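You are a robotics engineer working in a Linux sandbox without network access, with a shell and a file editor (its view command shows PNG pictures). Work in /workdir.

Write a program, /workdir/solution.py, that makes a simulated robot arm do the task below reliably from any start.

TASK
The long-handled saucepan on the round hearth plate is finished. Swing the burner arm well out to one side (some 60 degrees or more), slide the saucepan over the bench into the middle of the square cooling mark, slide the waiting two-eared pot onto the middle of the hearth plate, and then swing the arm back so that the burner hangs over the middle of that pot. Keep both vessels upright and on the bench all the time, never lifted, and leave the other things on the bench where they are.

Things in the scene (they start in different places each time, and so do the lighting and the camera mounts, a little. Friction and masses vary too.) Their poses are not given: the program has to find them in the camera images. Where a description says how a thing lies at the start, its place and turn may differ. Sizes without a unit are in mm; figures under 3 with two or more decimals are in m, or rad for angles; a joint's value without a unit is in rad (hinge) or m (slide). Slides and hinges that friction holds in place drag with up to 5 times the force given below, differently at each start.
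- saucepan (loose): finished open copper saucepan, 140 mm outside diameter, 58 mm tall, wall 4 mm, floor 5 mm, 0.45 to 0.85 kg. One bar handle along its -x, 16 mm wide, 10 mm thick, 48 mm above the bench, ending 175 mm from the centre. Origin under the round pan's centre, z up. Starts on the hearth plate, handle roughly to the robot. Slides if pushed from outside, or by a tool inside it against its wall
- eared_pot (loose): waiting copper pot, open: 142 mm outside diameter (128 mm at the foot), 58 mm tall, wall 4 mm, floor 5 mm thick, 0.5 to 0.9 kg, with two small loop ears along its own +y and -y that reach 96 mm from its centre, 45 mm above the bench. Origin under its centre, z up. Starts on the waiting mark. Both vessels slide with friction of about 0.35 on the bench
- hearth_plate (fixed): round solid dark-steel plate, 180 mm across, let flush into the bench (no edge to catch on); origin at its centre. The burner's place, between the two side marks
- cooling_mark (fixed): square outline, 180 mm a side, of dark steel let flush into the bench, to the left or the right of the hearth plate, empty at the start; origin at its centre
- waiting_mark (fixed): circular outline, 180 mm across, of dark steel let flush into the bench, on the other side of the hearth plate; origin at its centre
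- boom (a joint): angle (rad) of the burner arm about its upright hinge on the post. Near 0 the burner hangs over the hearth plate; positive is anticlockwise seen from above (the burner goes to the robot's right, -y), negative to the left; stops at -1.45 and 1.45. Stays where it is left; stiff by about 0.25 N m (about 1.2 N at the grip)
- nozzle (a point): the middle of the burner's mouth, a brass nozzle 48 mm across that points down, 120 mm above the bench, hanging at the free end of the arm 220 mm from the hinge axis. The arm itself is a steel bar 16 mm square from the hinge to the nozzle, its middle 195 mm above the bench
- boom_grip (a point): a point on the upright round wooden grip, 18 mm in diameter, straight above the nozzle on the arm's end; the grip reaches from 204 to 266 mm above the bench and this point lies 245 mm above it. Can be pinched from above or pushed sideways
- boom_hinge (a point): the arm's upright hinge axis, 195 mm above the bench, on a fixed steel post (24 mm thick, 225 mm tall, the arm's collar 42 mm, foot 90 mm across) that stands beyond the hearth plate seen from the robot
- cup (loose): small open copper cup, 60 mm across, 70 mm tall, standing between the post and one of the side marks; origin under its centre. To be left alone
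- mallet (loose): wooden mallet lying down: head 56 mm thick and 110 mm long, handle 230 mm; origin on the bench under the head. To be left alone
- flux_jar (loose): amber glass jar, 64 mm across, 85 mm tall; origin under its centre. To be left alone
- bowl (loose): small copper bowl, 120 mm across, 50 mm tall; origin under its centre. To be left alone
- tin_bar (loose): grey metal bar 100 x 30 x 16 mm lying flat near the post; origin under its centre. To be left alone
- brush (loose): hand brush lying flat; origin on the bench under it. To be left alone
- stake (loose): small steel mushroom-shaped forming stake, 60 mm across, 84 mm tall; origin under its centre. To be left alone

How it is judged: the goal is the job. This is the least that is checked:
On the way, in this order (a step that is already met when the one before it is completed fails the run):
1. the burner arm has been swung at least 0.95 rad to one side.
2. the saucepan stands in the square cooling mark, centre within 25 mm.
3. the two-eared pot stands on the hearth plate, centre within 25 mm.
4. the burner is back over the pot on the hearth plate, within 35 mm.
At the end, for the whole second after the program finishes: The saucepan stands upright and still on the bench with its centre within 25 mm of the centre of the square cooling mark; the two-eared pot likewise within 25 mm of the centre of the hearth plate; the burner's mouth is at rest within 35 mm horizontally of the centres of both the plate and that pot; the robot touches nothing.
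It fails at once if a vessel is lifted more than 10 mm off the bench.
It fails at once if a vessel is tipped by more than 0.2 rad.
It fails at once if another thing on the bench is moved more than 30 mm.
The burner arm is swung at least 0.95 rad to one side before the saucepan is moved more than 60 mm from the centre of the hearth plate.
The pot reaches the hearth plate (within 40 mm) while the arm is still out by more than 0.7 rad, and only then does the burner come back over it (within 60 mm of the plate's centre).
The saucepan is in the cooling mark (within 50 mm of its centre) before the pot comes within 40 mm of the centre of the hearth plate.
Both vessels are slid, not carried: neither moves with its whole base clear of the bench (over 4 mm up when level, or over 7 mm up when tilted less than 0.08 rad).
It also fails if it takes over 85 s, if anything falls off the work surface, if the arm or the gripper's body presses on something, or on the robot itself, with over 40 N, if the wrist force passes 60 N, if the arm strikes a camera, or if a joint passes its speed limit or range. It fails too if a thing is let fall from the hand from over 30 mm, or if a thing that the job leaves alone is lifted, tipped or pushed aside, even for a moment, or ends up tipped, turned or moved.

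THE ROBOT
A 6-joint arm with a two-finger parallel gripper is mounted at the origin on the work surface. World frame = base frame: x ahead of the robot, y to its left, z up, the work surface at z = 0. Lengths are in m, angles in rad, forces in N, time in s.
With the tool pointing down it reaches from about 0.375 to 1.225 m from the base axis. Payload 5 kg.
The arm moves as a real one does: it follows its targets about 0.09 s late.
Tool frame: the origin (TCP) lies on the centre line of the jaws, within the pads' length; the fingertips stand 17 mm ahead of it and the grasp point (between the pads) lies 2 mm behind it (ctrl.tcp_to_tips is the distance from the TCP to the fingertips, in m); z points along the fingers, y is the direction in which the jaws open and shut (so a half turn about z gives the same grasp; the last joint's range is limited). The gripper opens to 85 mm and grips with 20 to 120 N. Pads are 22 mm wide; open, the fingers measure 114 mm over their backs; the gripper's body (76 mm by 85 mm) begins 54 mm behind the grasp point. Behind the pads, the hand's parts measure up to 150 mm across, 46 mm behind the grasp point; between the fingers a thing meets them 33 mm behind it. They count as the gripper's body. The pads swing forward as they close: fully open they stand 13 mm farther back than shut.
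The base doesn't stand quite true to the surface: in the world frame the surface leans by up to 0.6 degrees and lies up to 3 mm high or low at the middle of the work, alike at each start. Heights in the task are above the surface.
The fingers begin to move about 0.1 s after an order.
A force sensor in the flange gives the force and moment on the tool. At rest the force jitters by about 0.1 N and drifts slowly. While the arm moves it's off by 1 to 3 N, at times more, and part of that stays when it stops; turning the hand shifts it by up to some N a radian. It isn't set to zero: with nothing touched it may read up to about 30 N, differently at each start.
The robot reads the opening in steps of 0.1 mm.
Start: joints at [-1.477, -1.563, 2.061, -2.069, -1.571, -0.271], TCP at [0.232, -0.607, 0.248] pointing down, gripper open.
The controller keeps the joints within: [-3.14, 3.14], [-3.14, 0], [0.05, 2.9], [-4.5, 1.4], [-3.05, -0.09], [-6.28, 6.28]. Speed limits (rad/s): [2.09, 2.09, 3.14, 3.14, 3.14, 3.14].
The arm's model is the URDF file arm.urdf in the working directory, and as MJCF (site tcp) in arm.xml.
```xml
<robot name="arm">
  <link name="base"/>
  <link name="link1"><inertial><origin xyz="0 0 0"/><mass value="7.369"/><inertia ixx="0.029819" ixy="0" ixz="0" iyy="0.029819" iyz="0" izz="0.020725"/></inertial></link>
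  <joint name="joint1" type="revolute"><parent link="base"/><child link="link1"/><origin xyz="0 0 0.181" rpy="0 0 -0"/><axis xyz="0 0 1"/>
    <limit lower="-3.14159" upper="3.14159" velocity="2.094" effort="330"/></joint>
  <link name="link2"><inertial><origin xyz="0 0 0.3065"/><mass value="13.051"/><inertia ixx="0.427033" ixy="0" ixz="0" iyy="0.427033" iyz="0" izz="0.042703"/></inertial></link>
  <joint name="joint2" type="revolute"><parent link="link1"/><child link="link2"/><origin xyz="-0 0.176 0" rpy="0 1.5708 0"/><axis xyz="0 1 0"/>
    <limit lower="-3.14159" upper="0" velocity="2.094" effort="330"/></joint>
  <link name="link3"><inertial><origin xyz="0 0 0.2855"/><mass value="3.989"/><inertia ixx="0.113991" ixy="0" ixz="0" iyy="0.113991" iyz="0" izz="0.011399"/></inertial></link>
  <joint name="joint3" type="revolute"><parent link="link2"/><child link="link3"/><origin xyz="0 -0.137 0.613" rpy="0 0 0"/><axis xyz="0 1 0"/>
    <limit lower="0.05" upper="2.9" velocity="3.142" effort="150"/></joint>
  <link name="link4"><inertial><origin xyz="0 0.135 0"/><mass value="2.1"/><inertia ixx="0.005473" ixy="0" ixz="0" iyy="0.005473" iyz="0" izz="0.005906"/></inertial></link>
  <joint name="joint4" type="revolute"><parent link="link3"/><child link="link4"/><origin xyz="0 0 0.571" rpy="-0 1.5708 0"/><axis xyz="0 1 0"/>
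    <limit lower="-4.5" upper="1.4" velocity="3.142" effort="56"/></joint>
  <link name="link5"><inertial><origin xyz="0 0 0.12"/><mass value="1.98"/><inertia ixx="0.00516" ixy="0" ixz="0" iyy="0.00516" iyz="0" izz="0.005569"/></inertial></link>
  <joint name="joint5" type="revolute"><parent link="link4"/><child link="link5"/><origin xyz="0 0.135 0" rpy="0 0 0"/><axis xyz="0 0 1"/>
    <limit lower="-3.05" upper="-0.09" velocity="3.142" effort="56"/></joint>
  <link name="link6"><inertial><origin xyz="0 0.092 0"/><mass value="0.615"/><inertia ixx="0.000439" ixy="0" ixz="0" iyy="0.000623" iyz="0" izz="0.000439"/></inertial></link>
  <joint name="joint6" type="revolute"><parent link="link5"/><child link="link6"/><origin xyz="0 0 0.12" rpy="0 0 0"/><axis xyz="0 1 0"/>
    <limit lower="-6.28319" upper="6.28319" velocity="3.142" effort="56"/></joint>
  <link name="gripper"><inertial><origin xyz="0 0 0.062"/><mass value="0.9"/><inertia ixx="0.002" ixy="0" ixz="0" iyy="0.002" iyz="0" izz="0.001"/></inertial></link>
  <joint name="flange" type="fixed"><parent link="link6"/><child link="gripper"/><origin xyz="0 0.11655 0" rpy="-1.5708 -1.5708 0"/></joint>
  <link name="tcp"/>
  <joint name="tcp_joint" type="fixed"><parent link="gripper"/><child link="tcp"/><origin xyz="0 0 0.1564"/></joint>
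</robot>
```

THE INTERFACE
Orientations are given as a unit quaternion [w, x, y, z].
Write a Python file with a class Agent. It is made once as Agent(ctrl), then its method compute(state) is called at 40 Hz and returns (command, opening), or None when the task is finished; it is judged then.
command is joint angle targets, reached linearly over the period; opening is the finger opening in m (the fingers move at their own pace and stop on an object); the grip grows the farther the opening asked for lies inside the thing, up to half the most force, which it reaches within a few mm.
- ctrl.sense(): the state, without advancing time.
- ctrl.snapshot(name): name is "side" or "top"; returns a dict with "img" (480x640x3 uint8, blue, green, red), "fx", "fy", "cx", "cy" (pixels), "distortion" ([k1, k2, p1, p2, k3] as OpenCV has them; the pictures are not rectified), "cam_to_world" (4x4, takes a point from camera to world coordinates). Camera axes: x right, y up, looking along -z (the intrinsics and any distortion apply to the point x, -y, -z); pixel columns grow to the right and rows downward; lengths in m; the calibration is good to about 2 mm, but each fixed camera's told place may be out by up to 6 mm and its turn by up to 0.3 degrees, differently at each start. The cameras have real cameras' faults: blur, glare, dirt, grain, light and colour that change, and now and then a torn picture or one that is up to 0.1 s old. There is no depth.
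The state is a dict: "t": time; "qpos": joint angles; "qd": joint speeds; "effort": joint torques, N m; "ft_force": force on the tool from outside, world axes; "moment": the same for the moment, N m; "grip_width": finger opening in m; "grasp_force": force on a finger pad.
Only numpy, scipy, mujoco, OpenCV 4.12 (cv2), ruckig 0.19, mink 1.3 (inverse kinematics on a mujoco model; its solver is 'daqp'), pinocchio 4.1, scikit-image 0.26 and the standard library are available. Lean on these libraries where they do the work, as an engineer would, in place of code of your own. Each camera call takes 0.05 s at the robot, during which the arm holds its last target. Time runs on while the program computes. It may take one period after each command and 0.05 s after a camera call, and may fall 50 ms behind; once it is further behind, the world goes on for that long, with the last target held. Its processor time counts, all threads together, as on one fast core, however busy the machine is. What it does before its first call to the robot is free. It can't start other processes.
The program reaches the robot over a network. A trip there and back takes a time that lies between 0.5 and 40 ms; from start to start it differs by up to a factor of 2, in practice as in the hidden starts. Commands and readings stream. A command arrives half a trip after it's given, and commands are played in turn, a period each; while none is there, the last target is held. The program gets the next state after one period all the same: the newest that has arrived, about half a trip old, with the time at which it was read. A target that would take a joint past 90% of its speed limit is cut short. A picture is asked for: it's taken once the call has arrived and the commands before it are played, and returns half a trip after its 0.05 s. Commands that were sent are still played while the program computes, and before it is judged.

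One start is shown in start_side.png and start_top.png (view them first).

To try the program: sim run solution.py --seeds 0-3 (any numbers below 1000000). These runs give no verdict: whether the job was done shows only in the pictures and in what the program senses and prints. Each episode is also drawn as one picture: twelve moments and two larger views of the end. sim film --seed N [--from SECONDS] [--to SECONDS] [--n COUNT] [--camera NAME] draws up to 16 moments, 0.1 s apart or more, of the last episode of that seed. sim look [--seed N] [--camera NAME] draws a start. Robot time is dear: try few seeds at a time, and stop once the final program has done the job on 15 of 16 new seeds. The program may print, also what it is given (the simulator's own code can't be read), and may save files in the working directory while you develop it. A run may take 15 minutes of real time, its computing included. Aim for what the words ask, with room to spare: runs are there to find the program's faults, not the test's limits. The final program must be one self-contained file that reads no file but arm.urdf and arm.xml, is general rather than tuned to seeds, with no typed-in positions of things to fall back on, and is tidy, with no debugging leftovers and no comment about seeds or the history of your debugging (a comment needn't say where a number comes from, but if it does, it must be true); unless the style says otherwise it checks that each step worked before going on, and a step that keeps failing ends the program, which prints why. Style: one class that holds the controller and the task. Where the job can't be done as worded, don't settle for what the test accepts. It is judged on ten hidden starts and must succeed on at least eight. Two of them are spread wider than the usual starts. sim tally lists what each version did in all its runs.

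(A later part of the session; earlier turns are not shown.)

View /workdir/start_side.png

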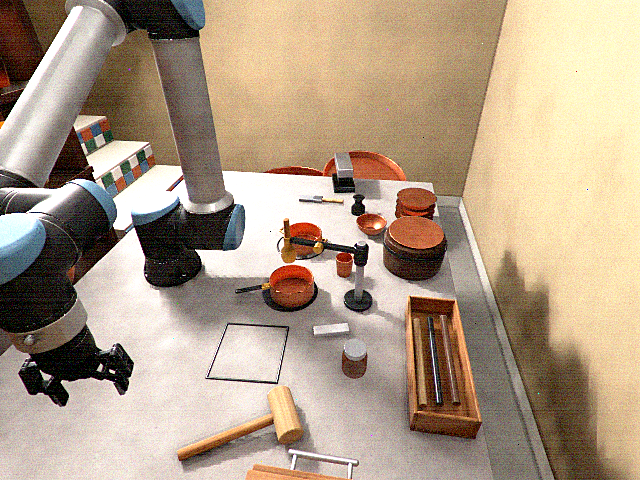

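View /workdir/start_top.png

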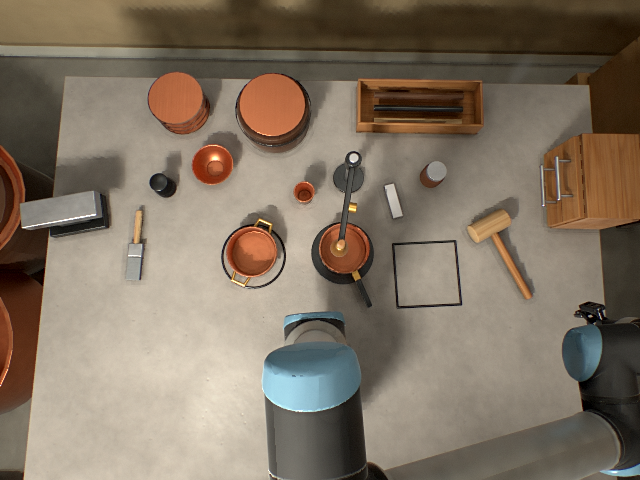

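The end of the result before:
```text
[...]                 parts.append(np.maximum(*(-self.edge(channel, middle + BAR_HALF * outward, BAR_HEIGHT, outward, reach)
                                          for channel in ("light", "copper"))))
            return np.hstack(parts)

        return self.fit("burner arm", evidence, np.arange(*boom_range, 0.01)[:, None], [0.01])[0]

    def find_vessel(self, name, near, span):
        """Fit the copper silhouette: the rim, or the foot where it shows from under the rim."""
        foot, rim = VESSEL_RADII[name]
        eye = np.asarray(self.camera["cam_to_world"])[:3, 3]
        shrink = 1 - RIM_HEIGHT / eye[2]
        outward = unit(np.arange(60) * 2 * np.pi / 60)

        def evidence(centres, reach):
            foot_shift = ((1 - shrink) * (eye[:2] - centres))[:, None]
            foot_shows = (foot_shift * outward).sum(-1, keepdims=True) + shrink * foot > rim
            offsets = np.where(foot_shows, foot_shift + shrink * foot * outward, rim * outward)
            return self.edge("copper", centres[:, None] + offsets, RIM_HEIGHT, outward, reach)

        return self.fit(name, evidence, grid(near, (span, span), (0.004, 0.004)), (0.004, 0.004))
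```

```bash
cd /workdir; sim run solution.py --seeds 5000-5007 | grep -v printed:
```

```text
seed 5000: ran (47.32 s, 0.4 s of it while the program computed)
  peaks (forces smoothed over 0.04 s; joint_speed as a share of its limit): {'wrist_N': 8.78, 'joint_speed': 0.58}
    Done at 46.0 s. Seen off centre: saucepan 4 mm, pot 2 mm, burner 2 mm.
seed 5001: ran (48.16 s, 0.37 s of it while the program computed)
  peaks (forces smoothed over 0.04 s; joint_speed as a share of its limit): {'wrist_N': 7.64, 'joint_speed': 0.59}
    Done at 46.9 s. Seen off centre: saucepan 3 mm, pot 1 mm, burner 1 mm.
seed 5002: ran (49.13 s, 0.52 s of it while the program computed)
  peaks (forces smoothed over 0.04 s; joint_speed as a share of its limit): {'wrist_N': 5.76, 'joint_speed': 0.59}
    Done at 47.8 s. Seen off centre: saucepan 6 mm, pot 0 mm, burner 8 mm.
seed 5003: ran (47.88 s, 0.42 s of it while the program computed)
  peaks (forces smoothed over 0.04 s; joint_speed as a share of its limit): {'wrist_N': 7.97, 'joint_speed': 0.59}
    Done at 46.6 s. Seen off centre: saucepan 2 mm, pot 3 mm, burner 3 mm.
seed 5004: ran (46.05 s, 0.45 s of it while the program computed)
  peaks (forces smoothed over 0.04 s; joint_speed as a share of its limit): {'wrist_N': 7.27, 'joint_speed': 0.58}
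    Done at 44.8 s. Seen off centre: saucepan 2 mm, pot 2 mm, burner 2 mm.
seed 5005: ran (46.21 s, 0.47 s of it while the program computed)
  peaks (forces smoothed over 0.04 s; joint_speed as a share of its limit): {'wrist_N': 8.18, 'joint_speed': 0.59}
    Done at 44.9 s. Seen off centre: saucepan 4 mm, pot 1 mm, burner 2 mm.
seed 5006: ran (46.78 s, 0.46 s of it while the program computed)
  peaks (forces smoothed over 0.04 s; joint_speed as a share of its limit): {'wrist_N': 7.49, 'joint_speed': 0.57}
    Done at 45.5 s. Seen off centre: saucepan 3 mm, pot 1 mm, burner 3 mm.
seed 5007: ran (46.87 s, 0.47 s of it while the program computed)
  peaks (forces smoothed over 0.04 s; joint_speed as a share of its limit): {'wrist_N': 7.01, 'joint_speed': 0.57}
    Done at 45.6 s. Seen off centre: saucepan 5 mm, pot 2 mm, burner 3 mm.
seed 5000 drawn, picture: /workdir/pics/film_39_5000.png
seed 5001 drawn, picture: /workdir/pics/film_39_5001.png
seed 5002 drawn, picture: /workdir/pics/film_39_5002.png
seed 5003 drawn, picture: /workdir/pics/film_39_5003.png
seed 5004 drawn, picture: /workdir/pics/film_39_5004.png
seed 5005 drawn, picture: /workdir/pics/film_39_5005.png
seed 5006 drawn, picture: /workdir/pics/film_39_5006.png
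seed 5007 drawn, picture: /workdir/pics/film_39_5007.png
8 run
```

```bash
cd /workdir; sim run solution.py --seeds 5008-5015 | grep -v -e printed: -e drawn; sim film --seed 5000 --from 0 --to 46 --n 2 --camera top; python -c "
import cv2,glob
for f in glob.glob('pics/part_*5000*'): print(f,cv2.imread(f).shape)"; ls pics | grep part
```

```text
seed 5008: ran (47.43 s, 0.53 s of it while the program computed)
  peaks (forces smoothed over 0.04 s; joint_speed as a share of its limit): {'wrist_N': 8.81, 'joint_speed': 0.59}
    Done at 46.1 s. Seen off centre: saucepan 7 mm, pot 1 mm, burner 5 mm.
seed 5009: ran (47.61 s, 0.45 s of it while the program computed)
  peaks (forces smoothed over 0.04 s; joint_speed as a share of its limit): {'wrist_N': 8.91, 'joint_speed': 0.6}
    Done at 46.3 s. Seen off centre: saucepan 3 mm, pot 1 mm, burner 1 mm.
seed 5010: ran (48.13 s, 0.55 s of it while the program computed)
  peaks (forces smoothed over 0.04 s; joint_speed as a share of its limit): {'wrist_N': 6.6, 'joint_speed': 0.58}
    Done at 46.8 s. Seen off centre: saucepan 1 mm, pot 2 mm, burner 2 mm.
seed 5011: ran (46.63 s, 0.53 s of it while the program computed)
  peaks (forces smoothed over 0.04 s; joint_speed as a share of its limit): {'wrist_N': 8.18, 'joint_speed': 0.58}
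    Done at 45.3 s. Seen off centre: saucepan 1 mm, pot 1 mm, burner 2 mm.
seed 5012: ran (47.85 s, 0.46 s of it while the program computed)
  peaks (forces smoothed over 0.04 s; joint_speed as a share of its limit): {'wrist_N': 8.43, 'joint_speed': 0.59}
    Done at 46.5 s. Seen off centre: saucepan 3 mm, pot 1 mm, burner 1 mm.
seed 5013: ran (46.7 s, 0.36 s of it while the program computed)
  peaks (forces smoothed over 0.04 s; joint_speed as a share of its limit): {'wrist_N': 6.3, 'joint_speed': 0.59}
    Done at 45.4 s. Seen off centre: saucepan 1 mm, pot 1 mm, burner 3 mm.
seed 5014: ran (47.41 s, 0.29 s of it while the program computed)
  peaks (forces smoothed over 0.04 s; joint_speed as a share of its limit): {'wrist_N': 8.96, 'joint_speed': 0.59}
    Done at 46.1 s. Seen off centre: saucepan 4 mm, pot 2 mm, burner 1 mm.
seed 5015: ran (46.98 s, 0.48 s of it while the program computed)
  peaks (forces smoothed over 0.04 s; joint_speed as a share of its limit): {'wrist_N': 7.01, 'joint_speed': 0.59}
    Done at 45.7 s. Seen off centre: saucepan 1 mm, pot 1 mm, burner 2 mm.
8 run
picture: /workdir/pics/part_1_5000.png
pics/part_1_5000.png (450, 1200, 3)
part_0_0.png
part_1_5000.png
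```

```bash
cd /workdir; for s in $(seq 5001 5015); do sim film --seed $s --from 0 --to 50 --n 2 --camera top >/dev/null; done; python - <<'E'
import cv2,glob,numpy as np
T=[]
for s in range(5000,5016):
    im=cv2.imread(sorted(glob.glob(f'pics/part_*_{s}.png'))[-1]); a,b=im[110:320,90:560],im[110:320,690:1160]
    t=np.hstack([b,cv2.addWeighted(a,.5,255-b,.5,0)]); cv2.putText(t,str(s),(5,20),0,.6,(0,255,0),2); T.append(t)
cv2.imwrite('pics/final.png',np.vstack([np.hstack(T[i:i+2]) for i in range(0,16,2)]))
E
sim tally
```

View /workdir/pics/final.png

```text
version 1, dev/cap.py: 4 runs, on seeds 0-3; peak wrist force 0 N, highest fall 0 mm, largest shift of a thing to be left alone 0 mm
version 2, dev/cap.py: 20 runs, on seeds 4-23; peak wrist force 0 N, highest fall 0 mm, largest shift of a thing to be left alone 0 mm
version 3, dev/dbg.py: 2 runs, on seeds 0-1; peak wrist force 7 N, highest fall 0 mm, largest shift of a thing to be left alone 0 mm
version 4, dev/dbg.py: 4 runs, on seeds 1,4,139,167; peak wrist force 8 N, highest fall 0 mm, largest shift of a thing to be left alone 0 mm
version 5, dev/fault.py: 1 runs, on seeds 129; peak wrist force 7 N, highest fall 0 mm, largest shift of a thing to be left alone 0 mm
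version 6, solution.py as it stands: 16 runs, on seeds 5000-5015; peak wrist force 9 N, highest fall 0 mm, largest shift of a thing to be left alone 0 mm
```

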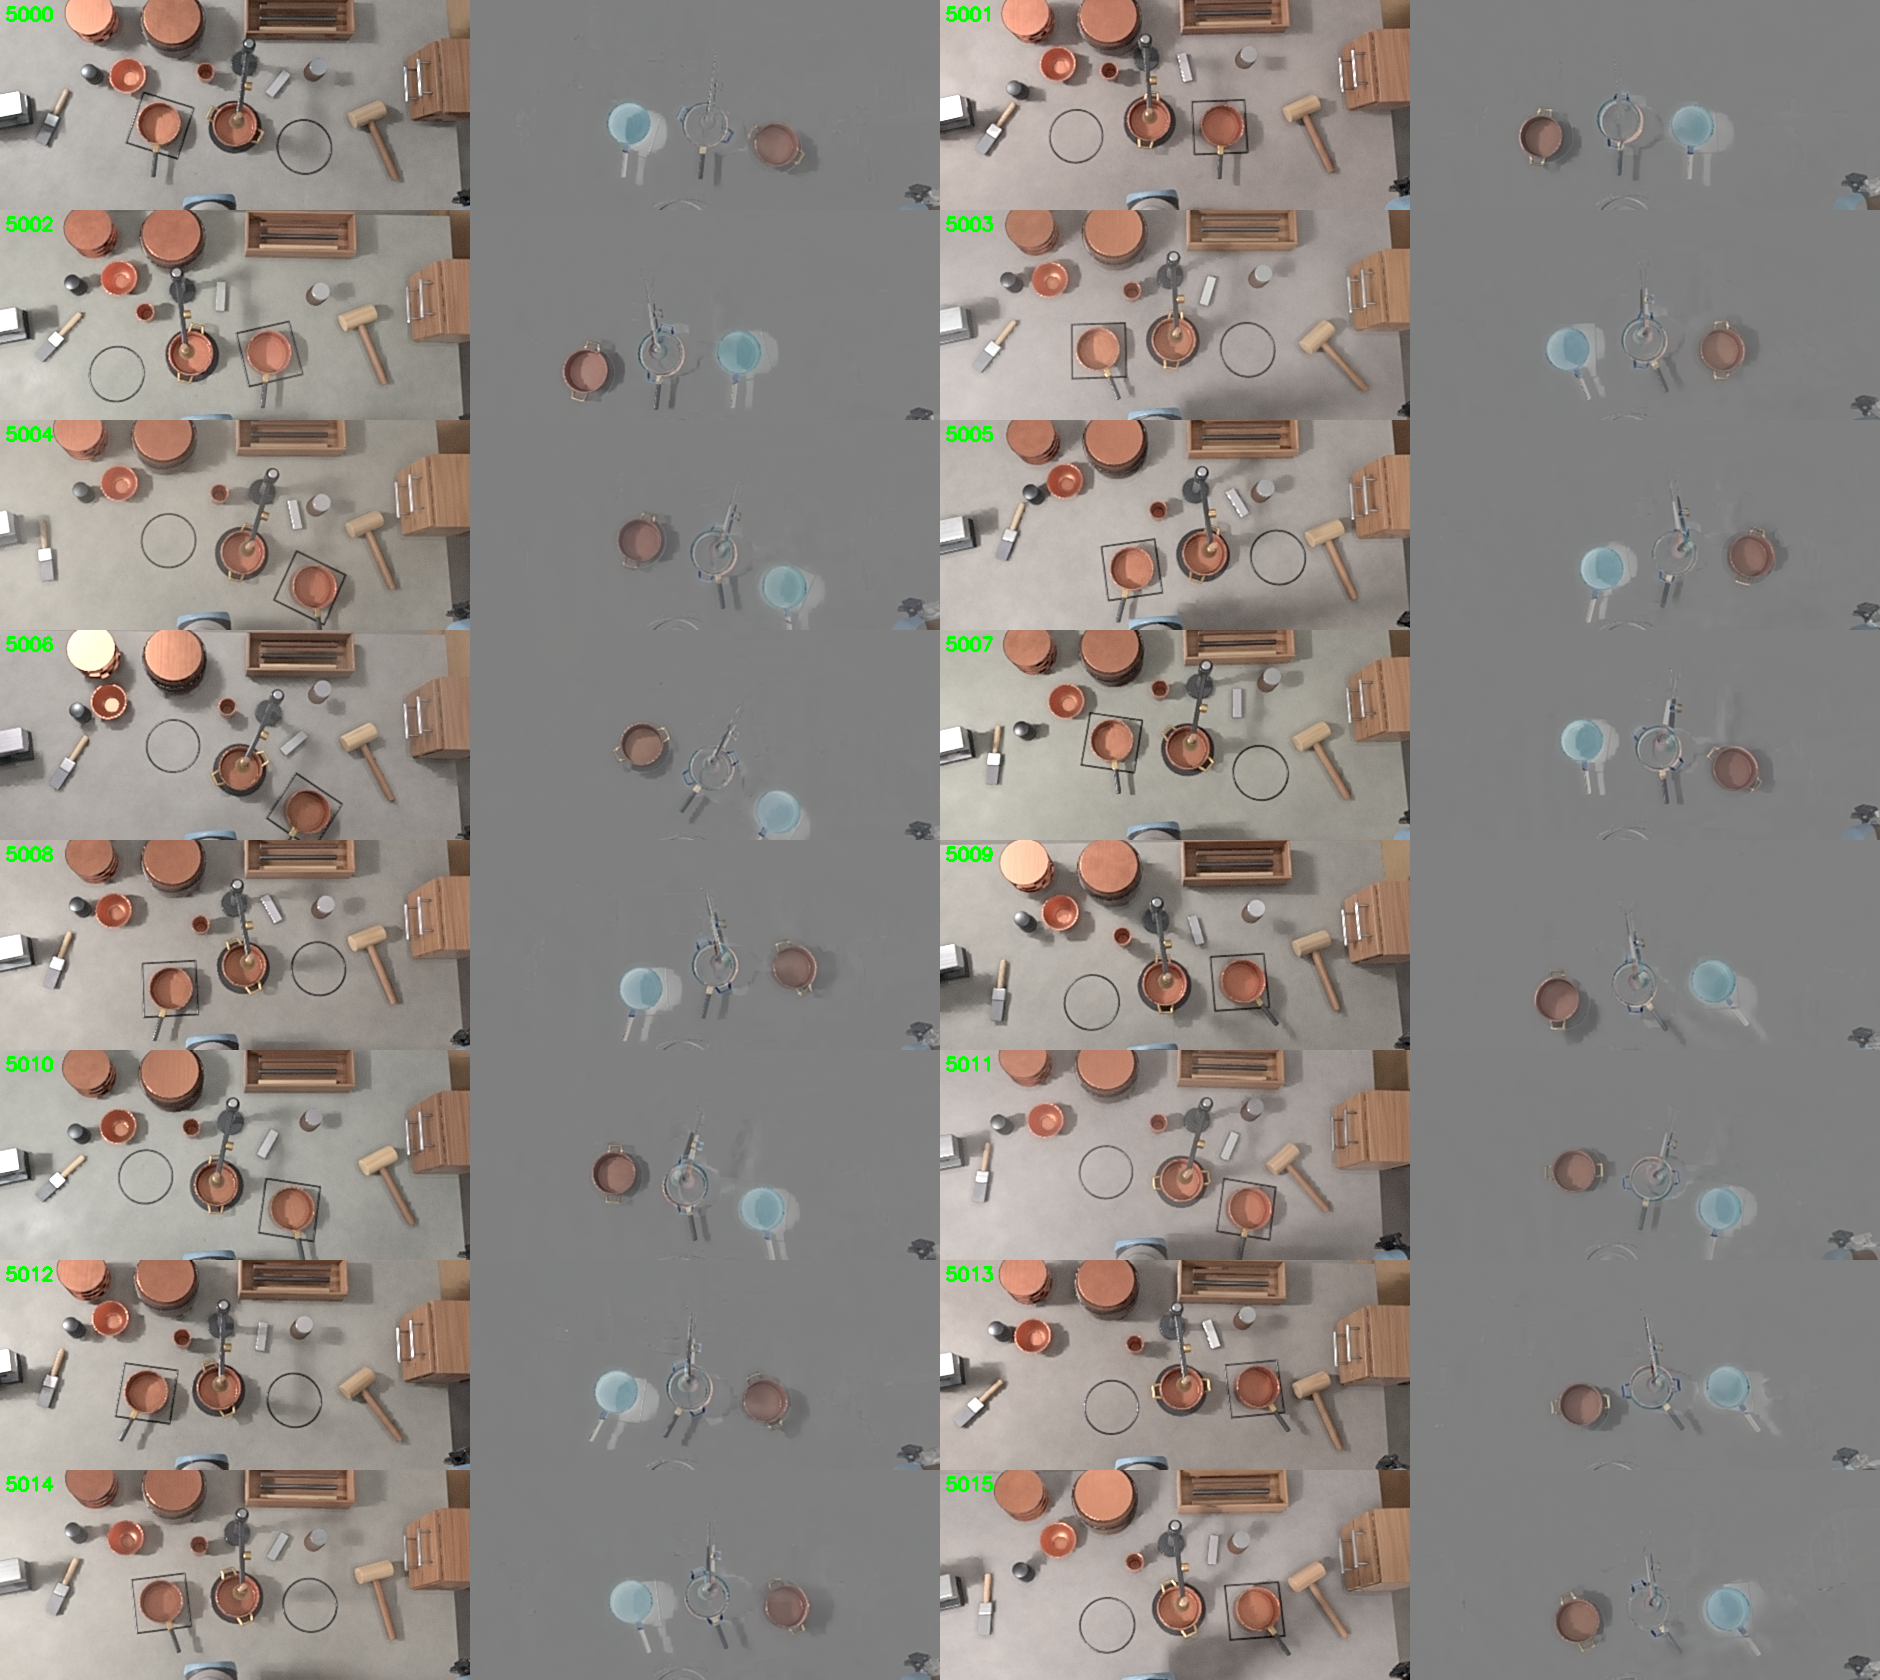

